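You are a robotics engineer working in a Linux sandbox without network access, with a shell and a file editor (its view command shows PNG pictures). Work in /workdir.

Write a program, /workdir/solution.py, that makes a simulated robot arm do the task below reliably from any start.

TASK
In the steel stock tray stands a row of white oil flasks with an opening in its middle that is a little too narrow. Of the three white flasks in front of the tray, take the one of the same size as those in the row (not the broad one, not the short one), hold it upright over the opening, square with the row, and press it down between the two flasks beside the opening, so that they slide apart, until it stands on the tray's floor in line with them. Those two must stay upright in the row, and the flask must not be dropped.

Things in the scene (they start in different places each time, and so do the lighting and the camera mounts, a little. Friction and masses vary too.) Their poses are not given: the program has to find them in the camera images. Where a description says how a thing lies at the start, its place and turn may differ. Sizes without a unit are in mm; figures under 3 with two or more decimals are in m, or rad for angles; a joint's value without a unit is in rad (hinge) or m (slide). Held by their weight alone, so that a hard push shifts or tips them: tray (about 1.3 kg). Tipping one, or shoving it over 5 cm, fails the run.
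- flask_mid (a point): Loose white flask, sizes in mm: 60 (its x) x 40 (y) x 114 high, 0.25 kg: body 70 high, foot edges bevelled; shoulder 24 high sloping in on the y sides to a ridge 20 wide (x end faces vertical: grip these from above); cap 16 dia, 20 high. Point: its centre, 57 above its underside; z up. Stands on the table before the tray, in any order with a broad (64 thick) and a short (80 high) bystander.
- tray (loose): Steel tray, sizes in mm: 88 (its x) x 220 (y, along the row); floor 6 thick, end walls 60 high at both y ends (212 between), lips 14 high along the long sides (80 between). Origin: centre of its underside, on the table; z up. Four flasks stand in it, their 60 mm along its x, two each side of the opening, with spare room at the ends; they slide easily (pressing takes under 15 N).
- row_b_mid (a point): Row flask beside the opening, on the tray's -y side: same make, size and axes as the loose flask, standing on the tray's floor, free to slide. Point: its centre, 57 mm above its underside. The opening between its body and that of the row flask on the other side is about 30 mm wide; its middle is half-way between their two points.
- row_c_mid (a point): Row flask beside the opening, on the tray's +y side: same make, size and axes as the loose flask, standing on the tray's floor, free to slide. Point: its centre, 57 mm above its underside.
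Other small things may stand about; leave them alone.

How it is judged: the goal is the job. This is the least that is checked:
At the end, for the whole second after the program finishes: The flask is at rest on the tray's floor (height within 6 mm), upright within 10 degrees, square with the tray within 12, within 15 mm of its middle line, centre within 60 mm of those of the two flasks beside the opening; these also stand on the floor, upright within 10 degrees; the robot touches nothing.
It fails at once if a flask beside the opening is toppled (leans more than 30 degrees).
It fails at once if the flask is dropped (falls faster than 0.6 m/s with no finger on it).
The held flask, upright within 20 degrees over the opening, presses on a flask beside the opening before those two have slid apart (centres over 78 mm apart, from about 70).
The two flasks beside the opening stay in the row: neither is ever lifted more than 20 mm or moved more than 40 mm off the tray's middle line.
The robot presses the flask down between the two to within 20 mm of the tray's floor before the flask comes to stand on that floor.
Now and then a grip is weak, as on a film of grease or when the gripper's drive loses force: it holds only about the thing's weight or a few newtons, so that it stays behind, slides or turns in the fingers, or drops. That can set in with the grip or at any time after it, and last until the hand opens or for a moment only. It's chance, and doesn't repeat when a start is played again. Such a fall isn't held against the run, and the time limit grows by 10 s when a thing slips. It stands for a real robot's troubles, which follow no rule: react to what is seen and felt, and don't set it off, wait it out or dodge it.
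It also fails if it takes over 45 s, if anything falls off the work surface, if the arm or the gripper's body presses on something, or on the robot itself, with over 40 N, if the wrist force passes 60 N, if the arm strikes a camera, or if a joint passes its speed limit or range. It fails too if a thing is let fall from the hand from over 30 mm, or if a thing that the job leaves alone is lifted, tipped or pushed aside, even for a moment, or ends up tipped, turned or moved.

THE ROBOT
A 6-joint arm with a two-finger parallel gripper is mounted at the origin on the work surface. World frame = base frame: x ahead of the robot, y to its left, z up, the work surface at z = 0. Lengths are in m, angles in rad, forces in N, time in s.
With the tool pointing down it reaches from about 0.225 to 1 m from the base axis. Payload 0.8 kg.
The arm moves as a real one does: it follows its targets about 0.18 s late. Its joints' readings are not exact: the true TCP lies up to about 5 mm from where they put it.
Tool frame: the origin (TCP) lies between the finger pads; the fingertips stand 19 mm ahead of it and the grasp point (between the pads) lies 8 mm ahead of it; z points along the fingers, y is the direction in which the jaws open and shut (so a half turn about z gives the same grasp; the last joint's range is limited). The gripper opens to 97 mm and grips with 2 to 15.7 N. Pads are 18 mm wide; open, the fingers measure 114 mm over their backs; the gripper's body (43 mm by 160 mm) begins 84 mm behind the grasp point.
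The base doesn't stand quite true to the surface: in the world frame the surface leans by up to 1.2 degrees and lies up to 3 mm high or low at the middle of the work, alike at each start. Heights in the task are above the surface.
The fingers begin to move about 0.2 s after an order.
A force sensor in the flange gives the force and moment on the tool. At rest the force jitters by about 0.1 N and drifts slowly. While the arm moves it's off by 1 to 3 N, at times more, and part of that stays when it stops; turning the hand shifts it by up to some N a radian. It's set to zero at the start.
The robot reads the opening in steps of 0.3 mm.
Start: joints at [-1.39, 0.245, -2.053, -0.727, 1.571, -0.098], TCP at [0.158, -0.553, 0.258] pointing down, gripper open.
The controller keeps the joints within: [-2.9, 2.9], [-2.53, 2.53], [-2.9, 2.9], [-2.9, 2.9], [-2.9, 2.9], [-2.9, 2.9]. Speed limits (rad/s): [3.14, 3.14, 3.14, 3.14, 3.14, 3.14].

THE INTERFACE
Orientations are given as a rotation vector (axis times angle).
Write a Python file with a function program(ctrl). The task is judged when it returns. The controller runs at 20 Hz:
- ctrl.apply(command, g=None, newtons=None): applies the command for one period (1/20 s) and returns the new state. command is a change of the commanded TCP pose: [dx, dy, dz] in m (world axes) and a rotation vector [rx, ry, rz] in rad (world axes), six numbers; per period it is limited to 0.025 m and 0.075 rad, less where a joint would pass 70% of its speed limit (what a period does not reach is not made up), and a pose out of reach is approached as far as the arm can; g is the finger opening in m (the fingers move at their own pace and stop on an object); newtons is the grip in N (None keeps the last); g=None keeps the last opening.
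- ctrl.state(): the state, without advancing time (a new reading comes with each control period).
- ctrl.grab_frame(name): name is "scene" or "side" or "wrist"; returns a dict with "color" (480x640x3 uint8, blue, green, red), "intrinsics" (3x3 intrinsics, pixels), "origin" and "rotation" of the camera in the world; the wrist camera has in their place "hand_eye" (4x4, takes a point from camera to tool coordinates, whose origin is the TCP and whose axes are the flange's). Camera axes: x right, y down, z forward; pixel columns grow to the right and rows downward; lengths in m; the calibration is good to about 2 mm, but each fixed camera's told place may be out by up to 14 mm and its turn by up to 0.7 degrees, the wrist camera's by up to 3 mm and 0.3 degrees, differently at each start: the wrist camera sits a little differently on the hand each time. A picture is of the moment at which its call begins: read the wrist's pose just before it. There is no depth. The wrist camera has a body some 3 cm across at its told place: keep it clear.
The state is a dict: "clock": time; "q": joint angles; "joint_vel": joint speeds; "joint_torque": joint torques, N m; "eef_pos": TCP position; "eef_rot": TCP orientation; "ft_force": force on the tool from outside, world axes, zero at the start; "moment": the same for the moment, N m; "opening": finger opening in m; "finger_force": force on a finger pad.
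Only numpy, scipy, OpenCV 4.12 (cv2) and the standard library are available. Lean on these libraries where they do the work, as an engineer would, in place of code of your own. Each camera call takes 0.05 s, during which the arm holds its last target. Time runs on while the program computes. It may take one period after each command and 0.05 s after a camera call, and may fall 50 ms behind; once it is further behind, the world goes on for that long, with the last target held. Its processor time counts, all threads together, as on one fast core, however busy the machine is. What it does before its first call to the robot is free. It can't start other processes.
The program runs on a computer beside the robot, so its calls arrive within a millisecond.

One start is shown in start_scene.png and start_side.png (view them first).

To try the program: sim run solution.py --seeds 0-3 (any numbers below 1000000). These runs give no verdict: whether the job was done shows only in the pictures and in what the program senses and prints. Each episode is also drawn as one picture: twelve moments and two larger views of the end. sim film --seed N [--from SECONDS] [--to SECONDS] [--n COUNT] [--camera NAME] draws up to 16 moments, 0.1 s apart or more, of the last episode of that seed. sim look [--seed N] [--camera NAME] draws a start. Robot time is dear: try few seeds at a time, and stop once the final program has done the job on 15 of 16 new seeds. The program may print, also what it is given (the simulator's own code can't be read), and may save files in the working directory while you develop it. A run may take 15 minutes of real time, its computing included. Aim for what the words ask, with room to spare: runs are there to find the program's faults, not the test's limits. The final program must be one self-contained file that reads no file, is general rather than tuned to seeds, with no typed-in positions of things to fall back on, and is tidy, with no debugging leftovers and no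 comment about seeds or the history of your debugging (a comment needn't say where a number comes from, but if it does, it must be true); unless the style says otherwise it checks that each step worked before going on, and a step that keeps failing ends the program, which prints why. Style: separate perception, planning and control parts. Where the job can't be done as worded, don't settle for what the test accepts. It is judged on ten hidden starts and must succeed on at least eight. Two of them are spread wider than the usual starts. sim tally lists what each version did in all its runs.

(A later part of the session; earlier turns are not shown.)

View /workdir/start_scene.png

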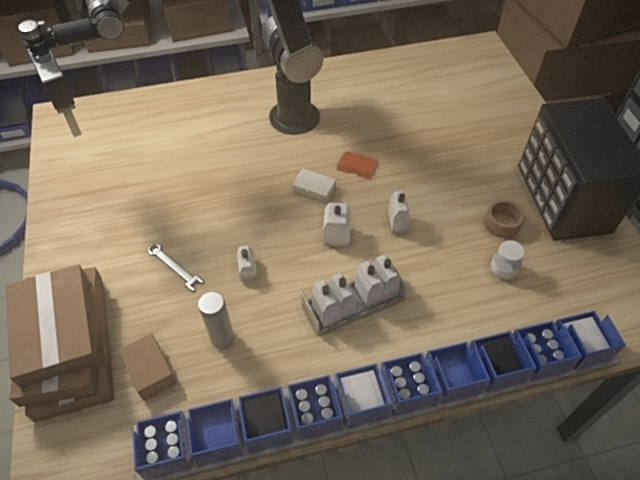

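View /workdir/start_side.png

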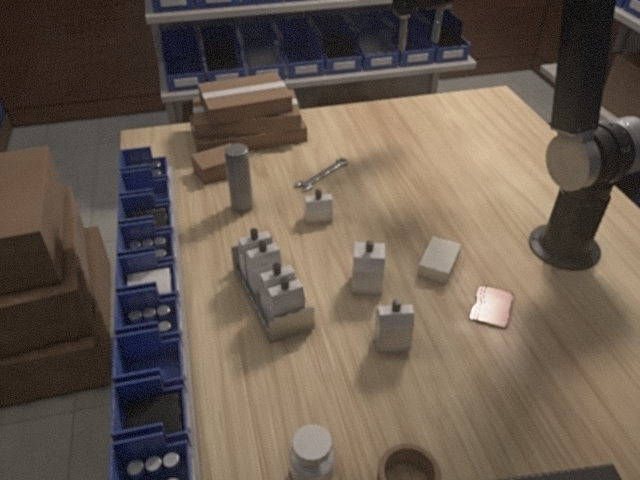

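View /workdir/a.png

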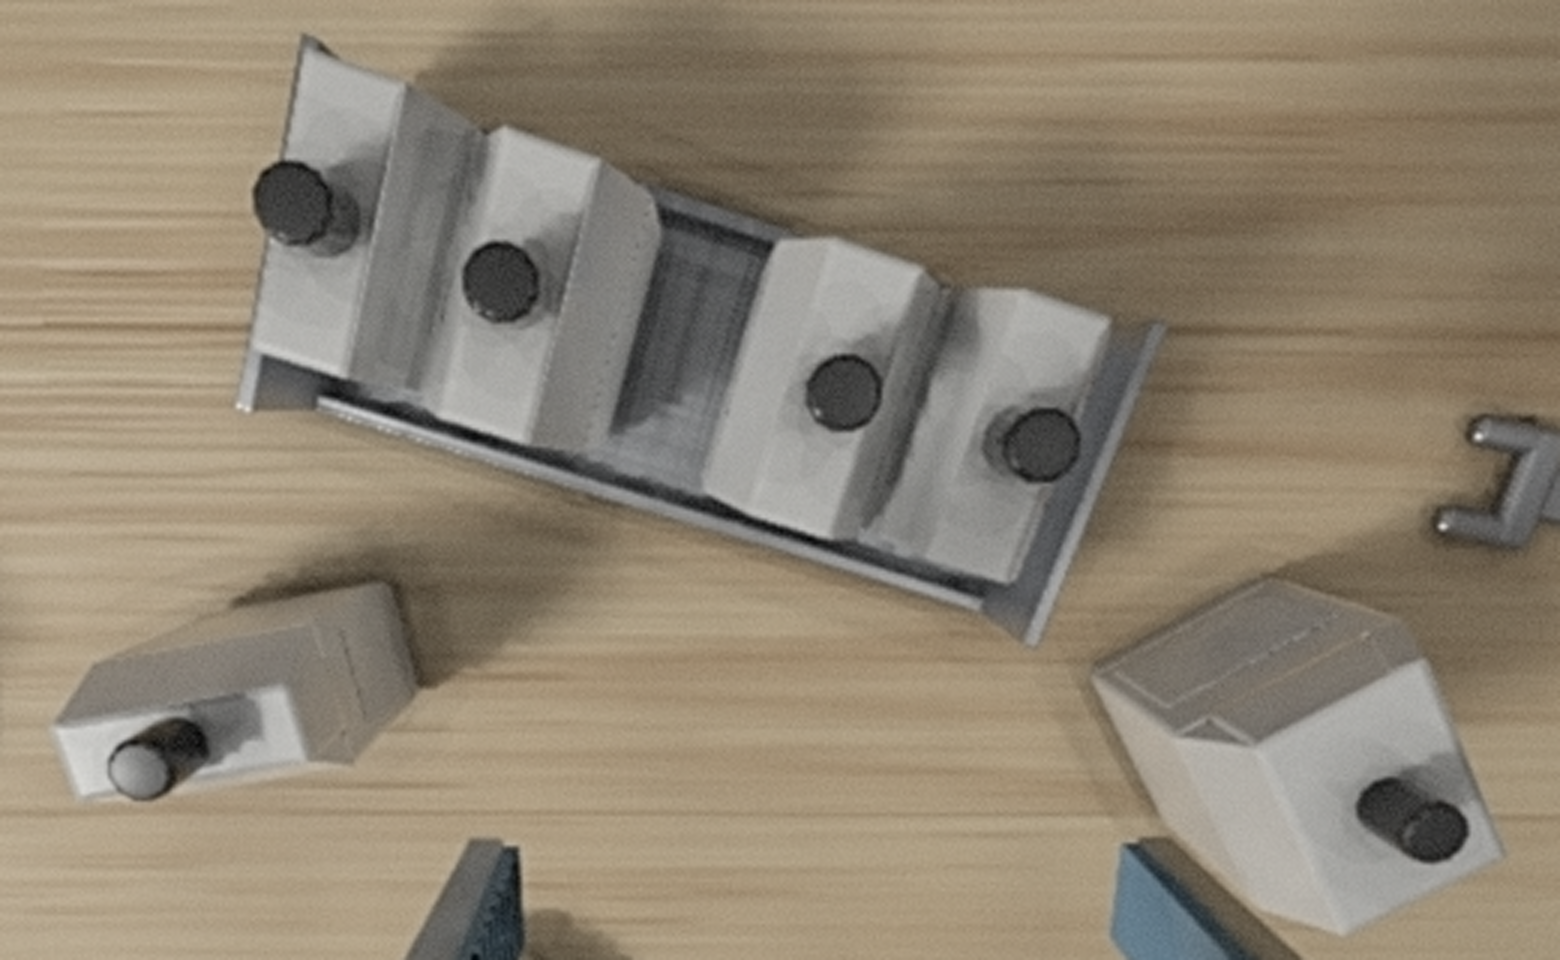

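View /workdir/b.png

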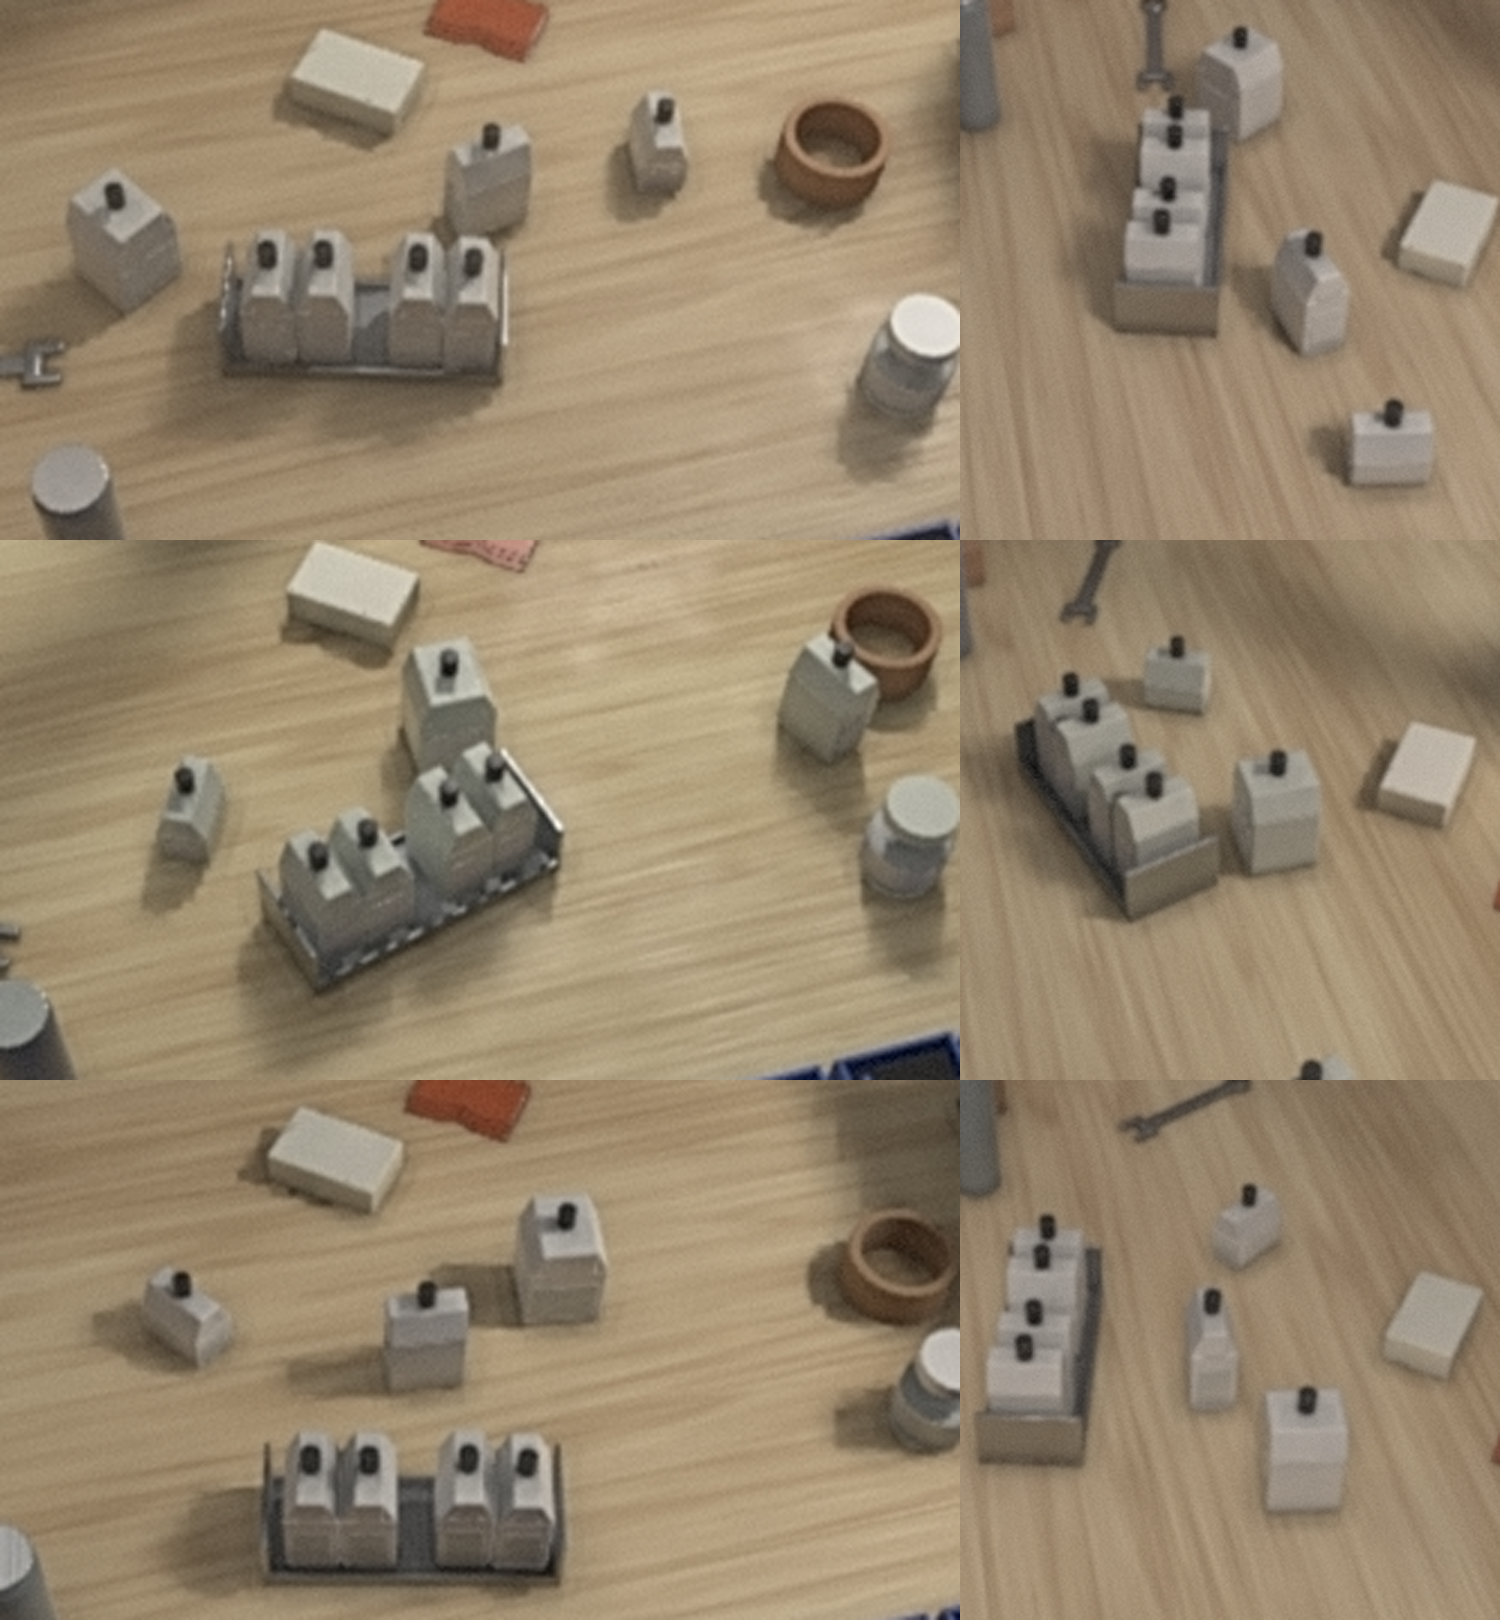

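```bash
cd /workdir; for i in $(seq 7 30); do sim look --seed $i >/dev/null; done; python3 -c "
import cv2,numpy as np,pickle,glob
from scipy.spatial.transform import Rotation as Ro
im=[cv2.putText(cv2.imread(f'pics/look_{i}.png')[110:390,110:570].copy(),str(i),(5,20),0,.7,(0,0,255),2) for i in range(7,31)]
cv2.imwrite('m.png',np.vstack([np.hstack(im[i:i+4]) for i in range(0,24,4)]))
d=pickle.load(open(sorted(glob.glob('data/s_*'))[0],'rb'))
def tri(obs):
  A=0;b=0
  for f,uv in obs:
    r=Ro.from_rotvec(f['rotation']).apply(np.linalg.solve(f['intrinsics'],[*uv,1]));r/=np.linalg.norm(r);M=np.eye(3)-np.outer(r,r);A=A+M;b=b+M@f['origin']
  return np.linalg.solve(A,b)
print('cyl',tri([(d[0],(223,309)),(d[1],(221,146))]),'jar',tri([(d[0],(508,259)),(d[1],(274,417))]),'cap',tri([(d[0],(238,213)),(d[1],(344,164))]))
"
```

View /workdir/m.png

```text
cyl [ 0.68784579 -0.2981114   0.15062648] jar [0.6804441  0.33938997 0.08656469] cap [ 0.4272969  -0.22866523  0.11596569]
```

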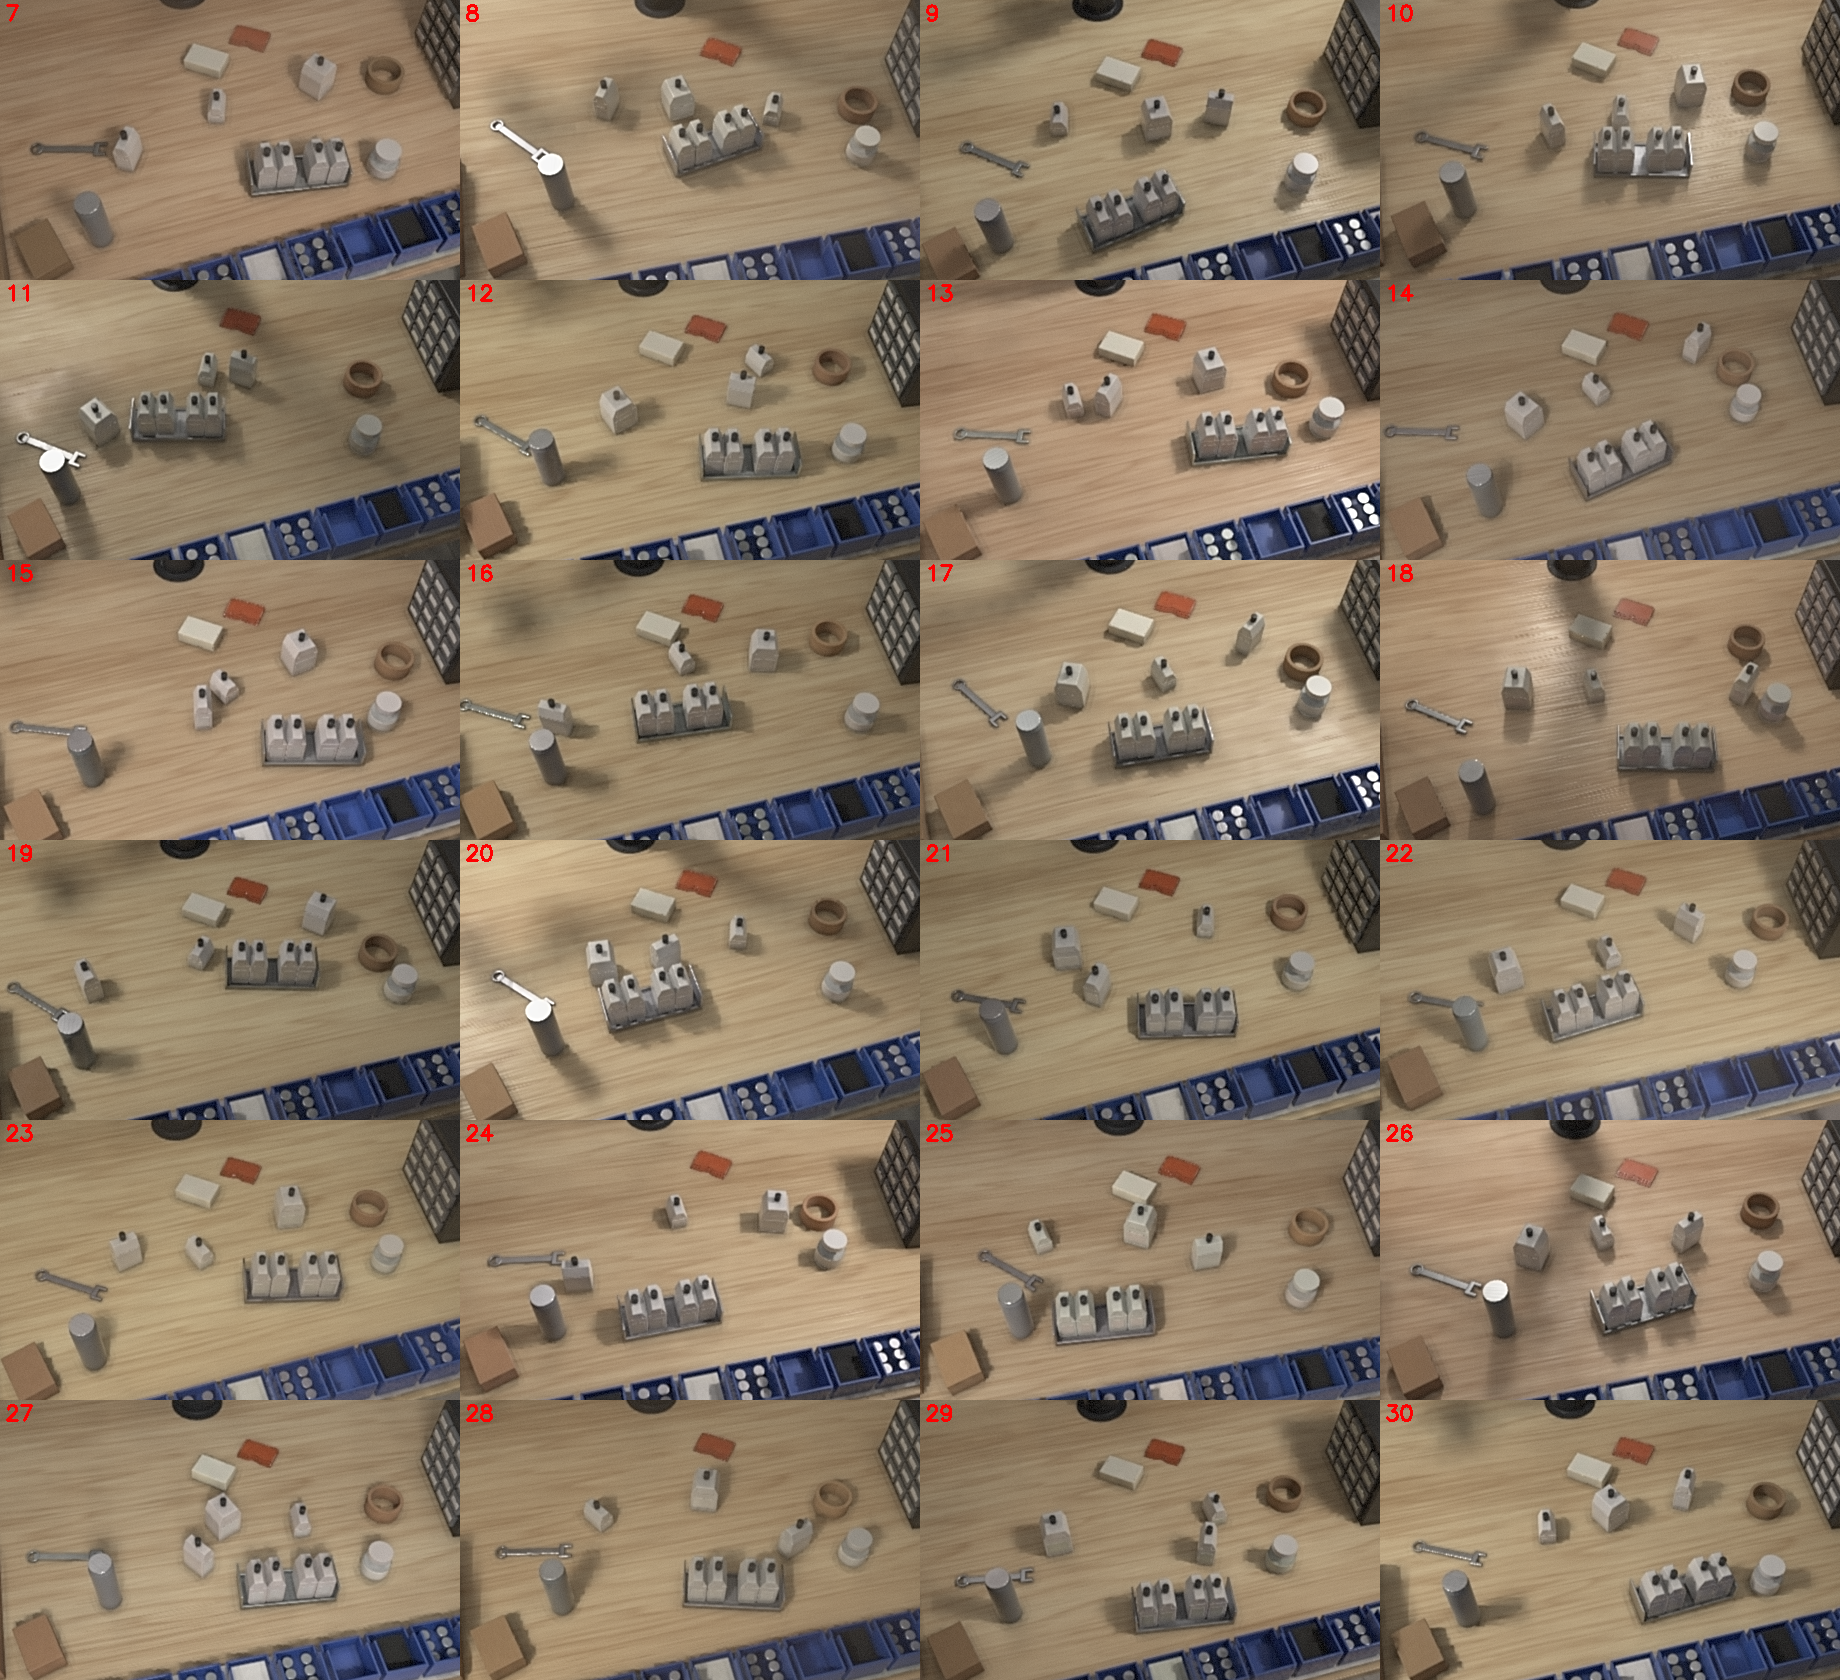

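```bash
cd /workdir; cat > head.py <<'E'
"""Press the matching loose flask into the opening in the tray's row of flasks.

Perception finds the dark caps in several wrist-camera views and fits a flask model to the image
edges. Planning turns the fitted poses into hand poses. Control moves the arm, watching the
wrist force and the flask in the fingers. `program` runs the steps and checks each of them.
"""
import itertools
from dataclasses import dataclass

import cv2
import numpy as np
from scipy import ndimage
from scipy.optimize import least_squares
from scipy.spatial import ConvexHull
from scipy.spatial.transform import Rotation

# Flask and tray, in m.
LENGTH, THICK, BROAD_THICK = 0.060, 0.040, 0.064
BODY_TOP, RIDGE_TOP, HEIGHT = 0.070, 0.094, 0.114
SHOULDER_INSET, BEVEL, CAP_RADIUS = 0.010, 0.004, 0.008
CAP_MID = (RIDGE_TOP + HEIGHT) / 2
TRAY_FLOOR = 0.006

# Hand, in m along the tool's z from the TCP.
GRASP_POINT, FINGERTIP, PALM = 0.008, 0.019, -0.076
OPEN = 0.097

UP = np.array([0.0, 0.0, 1.0])


class Failure(Exception):
    """A step that cannot be completed; the message says why."""


@dataclass
class Pose:
    """A rigid transform. A flask's pose has its origin in the middle of its underside."""
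    p: np.ndarray
    R: np.ndarray

    def __matmul__(self, other):
        return Pose(self.p + self.R @ other.p, self.R @ other.R)

    def inv(self):
        return Pose(-self.R.T @ self.p, self.R.T)

    def apply(self, points):
        return np.asarray(points) @ self.R.T + self.p

    def shifted(self, offset):
        return Pose(self.p + offset, self.R)

    @property
    def yaw(self):
        return np.arctan2(self.R[1, 0], self.R[0, 0])

    @property
    def lean(self):
        return np.arccos(min(1.0, abs(self.R[2, 2])))


def turn(rotvec):
    return Rotation.from_rotvec(rotvec).as_matrix()


def standing(p, yaw):
    return Pose(np.array(p, float), turn(yaw * UP))


def tool_pose(state):
    return Pose(np.array(state["eef_pos"]), turn(state["eef_rot"]))


def wrap_half_turn(angle):
    return (angle + np.pi / 2) % np.pi - np.pi / 2

E
cat > perc.py <<'E'

# ---------------------------------------------------------------------------------------------
# Perception
# ---------------------------------------------------------------------------------------------

class Prism:
    """A convex polygon drawn out along an axis, with its edges cut into short segments."""

    def __init__(self, ring, axis, outline_only=False, piece=0.012):
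        ring, axis = np.array(ring, float), np.array(axis, float)
        self.outline_only = outline_only
        self.planes = np.unique(ConvexHull(np.vstack([ring, ring + axis])).equations.round(7), axis=0)
        edges = []
        for a, b in zip(ring, np.roll(ring, -1, axis=0)):
            edges += [(a, b), (a + axis, b + axis), (a, a + axis)]
        ends, faces = [], []
        for a, b in edges:
            adjoining = np.argsort(np.abs(self.planes @ np.append((a + b) / 2, 1)))[:2]
            cuts = np.linspace(a, b, max(1, round(np.linalg.norm(b - a) / piece)) + 1)
            ends += list(zip(cuts[:-1], cuts[1:]))
            faces += [adjoining] * (len(cuts) - 1)
        self.ends, self.faces = np.array(ends), np.array(faces)

    def edges_facing(self, eye):
        front = (self.planes @ np.append(eye, 1) > 0)[self.faces].sum(axis=1)
        return self.ends[front == 1 if self.outline_only else front > 0]

    def hides(self, eye, points):
        """Which of the points lie behind the prism, seen from the eye (all in its frame)."""
        at_eye = self.planes @ np.append(eye, 1)
        rate = (points - eye) @ self.planes[:, :3].T
        crossing = -at_eye / np.where(rate == 0, 1e-12, rate)
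        enter = np.where(rate < 0, crossing, 0).max(axis=1)
        leave = np.where(rate >= 0, crossing, 0.99).min(axis=1)
        return enter < np.minimum(leave, 0.99)


def flask_model(thick):
    half = [(thick / 2 - BEVEL, 0), (thick / 2, BEVEL), (thick / 2, BODY_TOP),
            (thick / 2 - SHOULDER_INSET, RIDGE_TOP)]
    section = half + [(-y, z) for y, z in reversed(half)]
    rim = [(CAP_RADIUS * np.cos(a), CAP_RADIUS * np.sin(a), RIDGE_TOP)
           for a in np.linspace(0, 2 * np.pi, 12, endpoint=False)]
    return [Prism([(-LENGTH / 2, y, z) for y, z in section], (LENGTH, 0, 0)),
            Prism(rim, (0, 0, HEIGHT - RIDGE_TOP), outline_only=True)]


def box(x, y, z):
    corners = [(x[0], y[0]), (x[1], y[0]), (x[1], y[1]), (x[0], y[1])]
    return Prism([(a, b, z[0]) for a, b in corners], (0, 0, z[1] - z[0]), piece=1.0)


FLASK, BROAD_FLASK = flask_model(THICK), flask_model(BROAD_THICK)
FINGER = box((-0.013, 0.013), (-0.0015, 0.013), (PALM, FINGERTIP + 0.003))
HAND_BODY = box((-0.025, 0.025), (-0.09, 0.09), (PALM - 0.04, PALM + 0.004))


class View:
    """A wrist-camera picture with the pose from which it was taken."""

    def __init__(self, frame, state):
        self.color, self.K = frame["color"], np.array(frame["intrinsics"])
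        self.tool = tool_pose(state)
        hand_eye = np.array(frame["hand_eye"])
        self.camera = self.tool @ Pose(hand_eye[:3, 3], hand_eye[:3, :3])
        lab = cv2.cvtColor(self.color, cv2.COLOR_BGR2Lab).astype(np.float32)
        self.lab = cv2.GaussianBlur(lab, (0, 0), 0.7) * np.float32([1, 2.5, 2.5])
        self.hand = [(HAND_BODY, self.tool)] + [
            (FINGER, self.tool @ standing((0, 0, 0), side) @ standing((0, state["opening"] / 2, 0), 0))
            for side in (0, np.pi)]

    def project(self, points):
        rays = (points - self.camera.p) @ self.camera.R @ self.K.T
        return rays[..., :2] / rays[..., 2:]

    def sees(self, points, blockers=()):
        """Which points are in the picture and behind neither the hand nor a (prism, pose)."""
        pixels = self.project(points)
        seen = np.all((pixels > 5) & (pixels < np.array(self.color.shape[1::-1]) - 5), axis=1)
        for prism, pose in [*self.hand, *blockers]:
            local = pose.inv()
            seen &= ~prism.hides(local.apply(self.camera.p), local.apply(points))
        return seen

    def visible_edges(self, model, pose, others=()):
        """The model's edge segments, in its own frame, that this view would show."""
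        eye = pose.inv().apply(self.camera.p)
        ends = np.vstack([part.edges_facing(eye) for part in model])
        blockers = [(part, pose) for part in model] + [(part, o) for o in others for part in FLASK]
        return ends[self.sees(pose.apply(ends.mean(axis=1)), blockers)]

    def match_edges(self, ends, reach):
        """For each world segment, the image edge along it within `reach` pixels.

        Returns a pixel on that edge, its normal, and its strength between 0 and 1."""
        a, b = self.project(ends[:, 0]), self.project(ends[:, 1])
        along = b - a
        normal = along[:, ::-1] * (1, -1) / (np.linalg.norm(along, axis=1, keepdims=True) + 1e-9)
        offsets = np.arange(-reach - 1, reach + 1.01, 0.5)
        spots = a[:, None] + along[:, None] * np.linspace(0.1, 0.9, 5)[:, None]
        grid = (spots[:, :, None] + normal[:, None, None] * offsets[:, None]).astype(np.float32)
        strips = cv2.remap(self.lab, grid.reshape(len(ends), -1, 2), None, cv2.INTER_LINEAR,
                           borderMode=cv2.BORDER_REPLICATE)
        profile = strips.reshape(*grid.shape[:3], 3).mean(axis=1)
        slope = np.linalg.norm(profile[:, 2:] - profile[:, :-2], axis=2)
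        left, middle, right = slope[:, :-2], slope[:, 1:-1], slope[:, 2:]
        offsets = offsets[2:-2]
        strength = np.where((middle >= left) & (middle >= right), middle ** 2 / (middle ** 2 + 36), 0)
        best = np.arange(len(ends)), np.argmax(strength * np.exp(-0.5 * (offsets / reach) ** 2), axis=1)
        curvature = np.maximum((2 * middle - left - right)[best], 1e-6)
        shift = offsets[best[1]] + 0.25 * np.clip((right - left)[best] / curvature, -1, 1)
        return (a + b) / 2 + normal * shift[:, None], normal, strength[best]


def edge_support(views, model, poses, reach, others=()):
    """For each pose, the mean strength of the image edges found along the model's edges."""
    total, count = np.zeros(len(poses)), np.zeros(len(poses))
    for view in views:
        ends = [pose.apply(view.visible_edges(model, pose, others)) for pose in poses]
        owner = np.repeat(np.arange(len(poses)), [len(e) for e in ends])
        if len(owner):
            total += np.bincount(owner, view.match_edges(np.vstack(ends), reach)[2], len(poses))
            count += np.bincount(owner, minlength=len(poses))
    return total / np.maximum(count, 20)


def fit_flask(views, pose, spread, reaches=(4, 2.5, 1.5), model=FLASK, others=()):
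    """Fit a flask's pose to the image edges. Returns the pose and its edge support.

    `spread` says how far the guess may be out: along and about the flask's x, y and z."""
    spread = np.array(spread, float)
    pivot = np.array([0, 0, BODY_TOP])

    def moved(x):
        R = turn(x[3:] * spread[3:])
        return pose @ Pose(x[:3] * spread[:3] + pivot - R @ pivot, R)

    def residuals(x, matches):
        trial = moved(x)
        return np.concatenate([x] + [((view.project(trial.apply(mid)) - pixel) * normal).sum(axis=1) * weight
                                     for view, mid, pixel, normal, weight in matches])

    x = np.zeros(6)
    for reach in reaches:
        current, matches = moved(x), []
        for view in views:
            ends = view.visible_edges(model, current, others)
            if len(ends):
                matches.append((view, ends.mean(axis=1), *view.match_edges(current.apply(ends), reach)))
        x = least_squares(residuals, x, args=(matches,), loss="cauchy", f_scale=reach / 2.5, max_nfev=6).x
    return moved(x), edge_support(views, model, [moved(x)], 1, others)[0]


def find_caps(views, area, step=0.003):
    """Sweep level planes through the views for points that look like a dark cap in all of them.

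    Returns the points, strongest first."""
    xs, ys = (np.arange(low, high, step) for low, high in area)
    zs = np.arange(0.052, 0.135, 0.006)
    total, count = np.zeros((2, len(zs), len(ys), len(xs)), np.float32)
    for view in views:
        radius = view.K[0, 0] * CAP_RADIUS / (view.camera.p[2] - CAP_MID)
        light = np.log(view.lab[..., 0] + 20)
        disk = cv2.getStructuringElement(cv2.MORPH_ELLIPSE, (int(1.7 * radius) * 2 + 1,) * 2)
        smooth = cv2.GaussianBlur(light, (0, 0), 0.5 * radius)
        dark = cv2.morphologyEx(smooth, cv2.MORPH_BLACKHAT, disk)
        dark = np.sqrt(dark * np.maximum(cv2.GaussianBlur(light, (0, 0), 1.5 * radius) - smooth, 0))
        clear = np.ones_like(dark)
        for prism, pose in view.hand:
            outline = view.project(pose.apply(prism.ends.reshape(-1, 3)))
            cv2.fillConvexPoly(clear, cv2.convexHull(np.int32(outline)), 0)
        layers = np.dstack([dark * clear, clear])
        for k, z in enumerate(zs):
            plane = np.column_stack([(step, 0, 0), (0, step, 0), (xs[0], ys[0], z) - view.camera.p])
            warped = cv2.warpPerspective(layers, view.K @ view.camera.R.T @ plane, (len(xs), len(ys)),
                                         flags=cv2.INTER_LINEAR | cv2.WARP_INVERSE_MAP)
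            total[k] += np.sqrt(warped[..., 0])
            count[k] += warped[..., 1]
    score = (total / (count + 0.3)) ** 2 * (count > 1.9)
    k, j, i = np.nonzero((score == ndimage.maximum_filter(score, (9, 9, 9))) & (score > 0.12))
    order = np.argsort(-score[k, j, i])[:20]
    DBG['capscore']=score[k,j,i][order]
    return np.column_stack([xs[i], ys[j], zs[k]])[order]


def find_row(views, caps):
    """The four row flasks in order, all turned the same way, from the pattern of their caps."""
    tall = caps[np.abs(caps[:, 2] - CAP_MID - TRAY_FLOOR) < 0.02]
    for b, c in itertools.combinations(tall, 2):
        gap = np.linalg.norm((c - b)[:2])
        if not 0.058 < gap < 0.090:
            continue
        along = (c - b) / gap
        misses = [np.linalg.norm((tall - outer)[:, :2], axis=1) for outer in (b - 0.044 * along, c + 0.044 * along)]
        if max(miss.min() for miss in misses) > 0.016:
            continue
        a, d = (tall[miss.argmin()] for miss in misses)
        yaw = np.arctan2(d[1] - a[1], d[0] - a[0]) - np.pi / 2
        level = np.mean([a[2], b[2], c[2], d[2]]) - CAP_MID
        row, support = fit_row(views, [standing((*cap[:2], level), yaw) for cap in (a, b, c, d)])
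        if np.mean(support) > MIN_SUPPORT:
            return row
    return None


def fit_row(views, row, reaches=(4, 2.5, 1.5), also=()):
    fits = [fit_flask(views, pose, ON_FLOOR, reaches, others=[*row[:i], *row[i + 1:], *also])
            for i, pose in enumerate(row)]
    return [pose for pose, _ in fits], [support for _, support in fits]


def find_loose_flask(views, caps, row):
    """The flask outside the row that has the row flasks' height and thickness."""
    best, best_support = None, MIN_SUPPORT
    for cap in caps:
        in_row = min(np.linalg.norm((cap - pose.p)[:2]) for pose in row) < 0.04
        if in_row or abs(cap[2] - CAP_MID) > 0.016:
            continue
        nearest = sorted(views, key=lambda v: np.linalg.norm(v.camera.p - cap))[:2]
        guesses = [standing(cap - CAP_MID * UP, yaw) for yaw in np.arange(0, np.pi, np.pi / 24)]
        fits = []
        for model in (FLASK, BROAD_FLASK):
            guess = guesses[np.argmax(edge_support(nearest, model, guesses, 2))]
            fits.append(fit_flask(views, guess, ON_FLOOR, model=model, others=row))
        (pose, support), (_, broad_support) = fits
        print('cand',cap.round(3),pose.p.round(4),round(pose.yaw,3),round(support,2),round(broad_support,2)) #DBG
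        if support > max(best_support, broad_support):
            best, best_support = pose, support
    return best

ON_FLOOR = (0.005, 0.005, 0.005, 0.002, 0.002, 0.1)
MIN_SUPPORT = 0.45
DBG={}
E
cat > off.py <<'E'
exec(open('head.py').read()+open('perc.py').read())
import pickle,glob,time,sys
def draw(v,poses,s=2,model=FLASK):
    im=cv2.resize(v.color,None,fx=s,fy=s,interpolation=cv2.INTER_CUBIC)
    for i,p in enumerate(poses):
        for e in v.project(p.apply(v.visible_edges(model,p,poses[:i]+poses[i+1:]))):
            q=np.int32(((e+.5)*s-.5)*16); cv2.line(im,tuple(q[0]),tuple(q[1]),(0,0,255),1,cv2.LINE_AA,4)
    return im
if __name__=='__main__':
  for j,f in enumerate(sorted(glob.glob('data/s_*'))):
    d=pickle.load(open(f,'rb')); t=time.time()
    V=[View(x,x['state']) for x in d[2:]]; print(time.time()-t);t=time.time()
    S=V[:2]
    caps=find_caps(S,((.25,.9),(-.5,.5))); print(np.c_[caps,DBG['capscore']].round(3),time.time()-t);t=time.time()
    row=find_row(S,caps); print(time.time()-t);t=time.time()
    for p in row: print(p.p.round(4),round(p.yaw,3))
    fl=find_loose_flask(S,caps,row); print(time.time()-t)
    for v in V:
        r,s=fit_row([v],row+[fl]); print(np.round(s,2),[((a.p-b.p)*1e3).round(1).tolist() for a,b in zip(r,row+[fl])][1:],np.round([a.yaw for a in r],3))
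    cv2.imwrite(f'm{j}.png',np.vstack([np.hstack([draw(V[k],row+[fl],1.5) for k in kk]) for kk in ((0,1),(3,5))]))
E
OMP_NUM_THREADS=1 python3 off.py
```

```text
0.1684703826904297
[[ 0.559  0.016  0.112  0.415]
 [ 0.424 -0.23   0.094  0.408]
 [ 0.442  0.064  0.1    0.394]
 [ 0.514 -0.128  0.106  0.393]
 [ 0.526 -0.089  0.118  0.387]
 [ 0.544 -0.023  0.118  0.374]
 [ 0.523 -0.128  0.052  0.336]
 [ 0.433  0.184  0.112  0.335]
 [ 0.52  -0.068  0.13   0.313]
 [ 0.55  -0.056  0.052  0.306]
 [ 0.514 -0.158  0.064  0.296]
 [ 0.559 -0.002  0.064  0.283]
 [ 0.571  0.04   0.064  0.25 ]
 [ 0.526  0.043  0.052  0.196]
 [ 0.523  0.013  0.106  0.176]
 [ 0.472 -0.134  0.076  0.163]
 [ 0.433  0.052  0.052  0.13 ]
 [ 0.553 -0.071  0.124  0.123]
 [ 0.439  0.085  0.064  0.122]] 0.33580446243286133
0.1128382682800293
[ 0.5149 -0.1289  0.0068] -0.292
[ 0.5249 -0.0879  0.0081] -0.288
[ 0.545  -0.0209  0.0095] -0.273
[0.5587 0.0178 0.0084] -0.288
cand [ 0.424 -0.23   0.094] [ 4.265e-01 -2.266e-01  2.000e-04] 2.112 0.29 0.5
cand [0.442 0.064 0.1  ] [0.4428 0.0669 0.0024] 1.735 0.49 0.25
cand [0.433 0.184 0.112] [0.4358 0.1815 0.0156] 2.512 0.28 0.24
0.3672976493835449
[0.73 0.68 0.75 0.66 0.72] [[0.3, 0.0, -0.4], [1.4, 1.5, -4.6], [0.9, 0.4, -0.7], [-0.9, 3.0, -3.2]] [-0.291 -0.294 -0.299 -0.298  1.75 ]
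[0.64 0.61 0.62 0.65 0.65] [[-2.1, -6.6, -12.0], [-1.9, -3.2, -9.1], [-0.8, -2.6, -9.8], [-3.9, -1.6, -5.4]] [-0.286 -0.298 -0.279 -0.286  1.743]
[0.36 0.46 0.36 0.31 0.59] [[-2.4, -0.2, 0.9], [-1.0, -0.2, -1.8], [-1.7, 3.5, 6.3], [-3.6, -3.2, -5.3]] [-0.303 -0.315 -0.335 -0.243  1.742]
[0.6  0.65 0.59 0.64 0.61] [[-0.6, -2.2, -0.8], [-0.0, -1.8, -0.7], [0.7, -1.3, -0.0], [-2.8, 1.1, -4.4]] [-0.283 -0.302 -0.296 -0.276  1.754]
[0.04 0.62 0.63 0.67 0.52] [[-3.0, -1.9, -3.5], [-0.8, -0.6, -2.0], [-0.9, -0.5, -1.8], [-2.9, -0.4, 1.4]] [-0.288 -0.292 -0.316 -0.297  1.732]
[0.7  0.65 0.6  0.73 0.63] [[-1.0, 1.0, -2.7], [0.6, 1.5, -2.3], [-0.1, 3.7, -6.7], [-5.1, 5.8, -7.9]] [-0.288 -0.3   -0.294 -0.3    1.725]
0.1744229793548584
[[ 0.448  0.034  0.106  0.371]
 [ 0.556  0.04   0.118  0.325]
 [ 0.586 -0.065  0.118  0.281]
 [ 0.568 -0.002  0.118  0.28 ]
 [ 0.571  0.073  0.052  0.275]
 [ 0.475 -0.185  0.064  0.274]
 [ 0.595 -0.104  0.118  0.272]
 [ 0.583  0.019  0.064  0.255]
 [ 0.514  0.031  0.082  0.243]
 [ 0.58  -0.029  0.052  0.231]
 [ 0.604 -0.128  0.064  0.229]
 [ 0.577 -0.047  0.13   0.226]
 [ 0.601 -0.026  0.058  0.225]
 [ 0.61  -0.101  0.052  0.202]
 [ 0.541 -0.053  0.13   0.195]
 [ 0.556 -0.116  0.052  0.177]
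 [ 0.55  -0.092  0.052  0.17 ]
 [ 0.538  0.067  0.064  0.161]
 [ 0.523  0.004  0.052  0.161]
 [ 0.475 -0.149  0.112  0.131]] 0.13173961639404297
0.11508321762084961
[ 0.5925 -0.1052  0.0172] 0.297
[ 0.5835 -0.0665  0.0147] 0.285
[ 0.5664 -0.0007  0.0151] 0.254
[0.554  0.0381 0.013 ] 0.252
cand [0.448 0.034 0.106] [0.4464 0.0365 0.0025] 0.043 0.36 0.53
cand [ 0.475 -0.149  0.112] [ 0.4744 -0.15    0.0054] 1.491 0.2 0.19
0.24073266983032227
Traceback (most recent call last):
  File "/workdir/off.py", line 19, in <module>
    r,s=fit_row([v],row+[fl]); print(np.round(s,2),[((a.p-b.p)*1e3).round(1).tolist() for a,b in zip(r,row+[fl])][1:],np.round([a.yaw for a in r],3))
        ~~~~~~~^^^^^^^^^^^^^^
  File "<string>", line 283, in fit_row
  File "<string>", line 223, in fit_flask
  File "<string>", line 166, in visible_edges
  File "<string>", line 157, in sees
AttributeError: 'NoneType' object has no attribute 'inv'
```

View /workdir/m0.png

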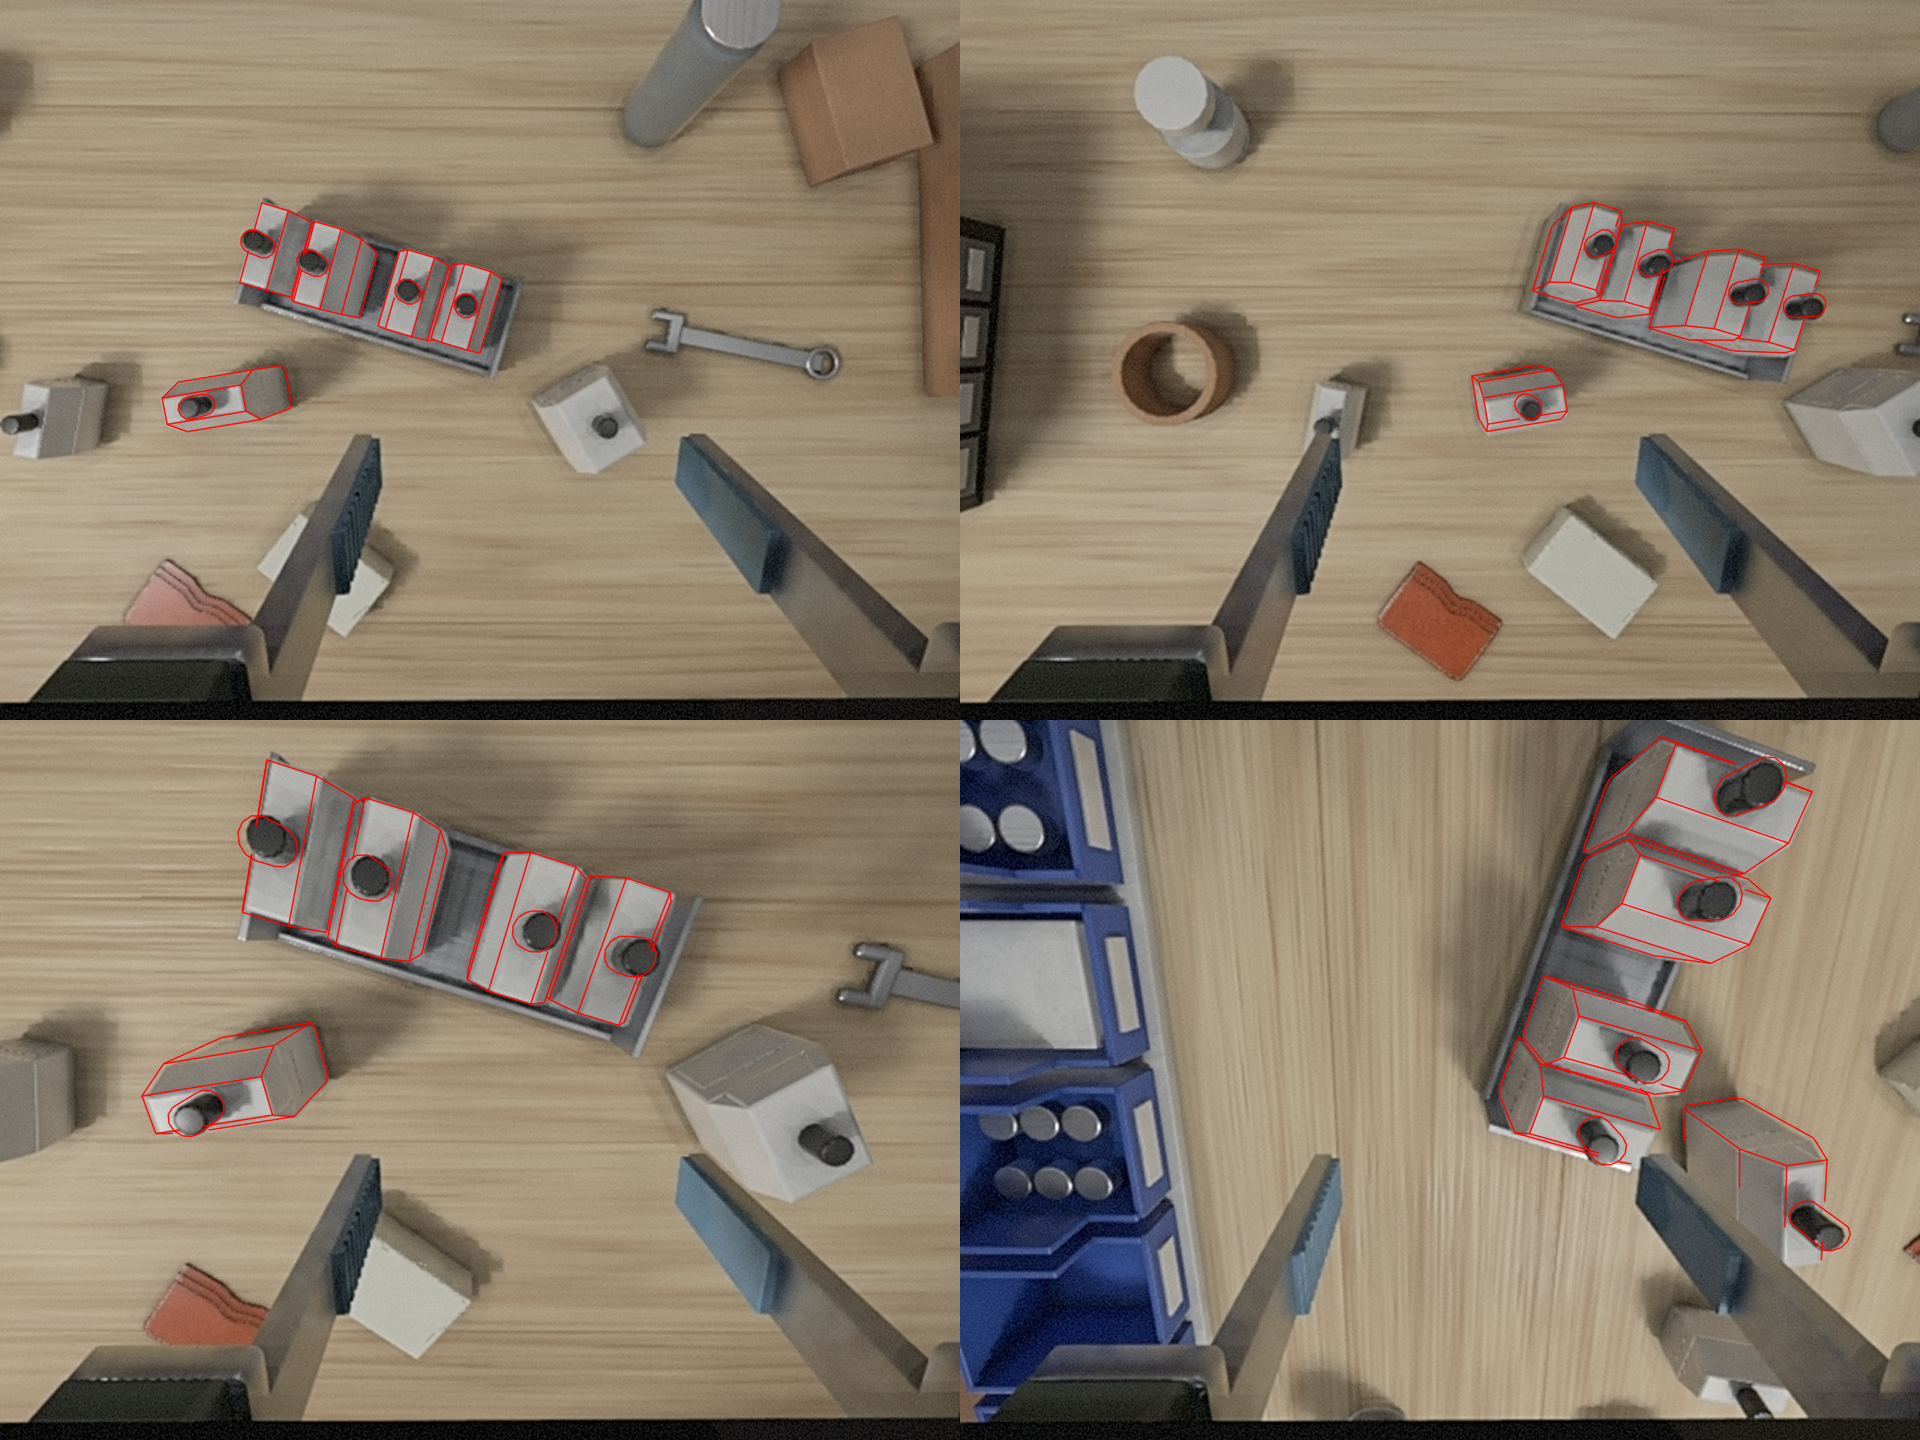

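```bash
cd /workdir; cat > cal.py <<'E'
exec(open('off.py').read().split("if __name__")[0])
sift=cv2.SIFT_create(contrastThreshold=0.008,edgeThreshold=8)
for f in sorted(glob.glob('data/s_*')):
    d=pickle.load(open(f,'rb')); V=[View(x,x['state']) for x in d[2:]]; K=V[0].K; print(K.round(1).tolist())
    F=[]
    for v in V:
        m=np.full((480,640),255,np.uint8)
        for pr,po in v.hand: cv2.fillConvexPoly(m,cv2.convexHull(np.int32(v.project(po.apply(pr.ends.reshape(-1,3))))),0)
        F.append(sift.detectAndCompute(cv2.cvtColor(v.color,cv2.COLOR_BGR2GRAY),m))
    M=[]
    def ground(v,uv):
        r=np.c_[uv,np.ones(len(uv))]@np.linalg.inv(K).T@v.camera.R.T; return v.camera.p+r*(-v.camera.p[2]/r[:,2:])
    for i,j in itertools.combinations(range(6),2):
        mm=[a for a,b in cv2.BFMatcher().knnMatch(F[i][1],F[j][1],k=2) if a.distance<.8*b.distance]
        a=np.array([F[i][0][x.queryIdx].pt for x in mm]);b=np.array([F[j][0][x.trainIdx].pt for x in mm])
        ok=np.linalg.norm(ground(V[i],a)-ground(V[j],b),axis=1)<.02
        if ok.sum()>10: M.append((i,j,a[ok],b[ok]))
    print([(i,j,len(a)) for i,j,a,b in M])
    def res(x,usek):
        o=[]
        def g(v,uv):
            n=(uv-K[:2,2])/(K[0,0]*(1+x[1]*usek[1])); n=n*(1+usek[0]*x[0]*(n**2).sum(1,keepdims=True))
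            R=v.camera.R@turn(x[2:5]); p=v.camera.p+v.tool.R@x[5:8]; r=np.c_[n,np.ones(len(n))]@R.T
            N=np.array([-x[8],-x[9],1]); t=(x[10]-(p-[.55,0,0])@N)/(r@N); return (p+r*t[:,None])[:,:2]
        for i,j,a,b in M: o.append((g(V[i],a)-g(V[j],b)).ravel()*1e3)
        return np.concatenate(o+[x[2:5]/.005,x[5:8]/.002])
    for usek in ((0,0),(1,0),(1,1)):
        r=least_squares(res,np.zeros(11),args=(usek,),loss='cauchy',f_scale=.7,x_scale=.01)
        print(usek,round(r.cost),np.median(abs(r.fun)).round(2),r.x.round(4))
E
python3 cal.py
```

```text
[[343.2, 0.0, 313.6], [0.0, 343.2, 238.4], [0.0, 0.0, 1.0]]
[(0, 1, 48), (0, 2, 24), (0, 3, 71), (0, 4, 25), (0, 5, 19), (1, 2, 83), (1, 3, 18), (1, 4, 20), (2, 3, 45), (2, 4, 17), (2, 5, 14), (3, 4, 18), (3, 5, 32), (4, 5, 74)]
(0, 0) 498 1.15 [ 0.0000e+00  2.1321e+00  1.3000e-03  1.3200e-02 -1.1900e-02  1.4000e-03
 -4.6000e-03  2.2000e-03 -1.7800e-02 -4.8000e-03 -3.0000e-04]
(1, 0) 494 1.12 [-5.5000e-03  5.0657e+00  3.0000e-03  1.3200e-02 -1.1700e-02  1.0000e-03
 -4.6000e-03  2.0000e-04 -1.7600e-02 -5.0000e-03  7.0000e-04]
(1, 1) 492 1.08 [-0.0045  0.0066  0.0012  0.0132 -0.0118  0.0023 -0.0047  0.     -0.0222
 -0.0047 -0.0009]
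[[343.2, 0.0, 313.6], [0.0, 343.2, 238.4], [0.0, 0.0, 1.0]]
[(0, 1, 49), (0, 2, 30), (0, 3, 91), (0, 4, 25), (0, 5, 31), (1, 2, 122), (1, 3, 41), (1, 4, 23), (1, 5, 22), (2, 3, 68), (2, 4, 34), (2, 5, 38), (3, 4, 17), (3, 5, 36), (4, 5, 63)]
(0, 0) 639 0.93 [ 0.000000e+00  2.701753e+02  2.500000e-03  9.800000e-03 -1.230000e-02
  1.000000e-04 -6.000000e-04  7.000000e-04 -1.770000e-02 -8.200000e-03
  7.000000e-04]
(1, 0) 633 0.92 [-6.70000000e-03  2.10269444e+08  7.10000000e-03  8.60000000e-03
 -1.20000000e-02 -9.00000000e-04 -4.00000000e-04 -3.30000000e-03
 -1.36000000e-02 -9.20000000e-03  3.50000000e-03]
(1, 1) 632 0.93 [-0.0067  0.0028  0.0064  0.0084 -0.0119 -0.0003 -0.0005 -0.0036 -0.0148
 -0.009   0.003 ]
[[343.2, 0.0, 313.6], [0.0, 343.2, 238.4], [0.0, 0.0, 1.0]]
[(0, 1, 40), (0, 2, 15), (0, 3, 66), (0, 4, 16), (0, 5, 13), (1, 2, 86), (1, 3, 18), (1, 4, 25), (1, 5, 12), (2, 3, 25), (2, 4, 11), (2, 5, 12), (3, 4, 13), (3, 5, 30), (4, 5, 29)]
(0, 0) 397 1.02 [ 0.00000e+00 -1.83374e+01  6.00000e-04  5.00000e-03 -1.68000e-02
  2.00000e-03 -2.40000e-03 -1.00000e-04 -2.14000e-02 -7.10000e-03
  1.00000e-04]
(1, 0) 394 1.03 [-5.0000000e-03 -5.0983828e+03  4.0000000e-04  6.5000000e-03
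 -1.7500000e-02  2.3000000e-03 -3.0000000e-03 -7.0000000e-04
 -2.0700000e-02 -6.8000000e-03  0.0000000e+00]
(1, 1) 393 1.01 [-0.0047  0.002  -0.0003  0.0065 -0.0175  0.0028 -0.0031 -0.0007 -0.0218
 -0.0067 -0.0005]
```

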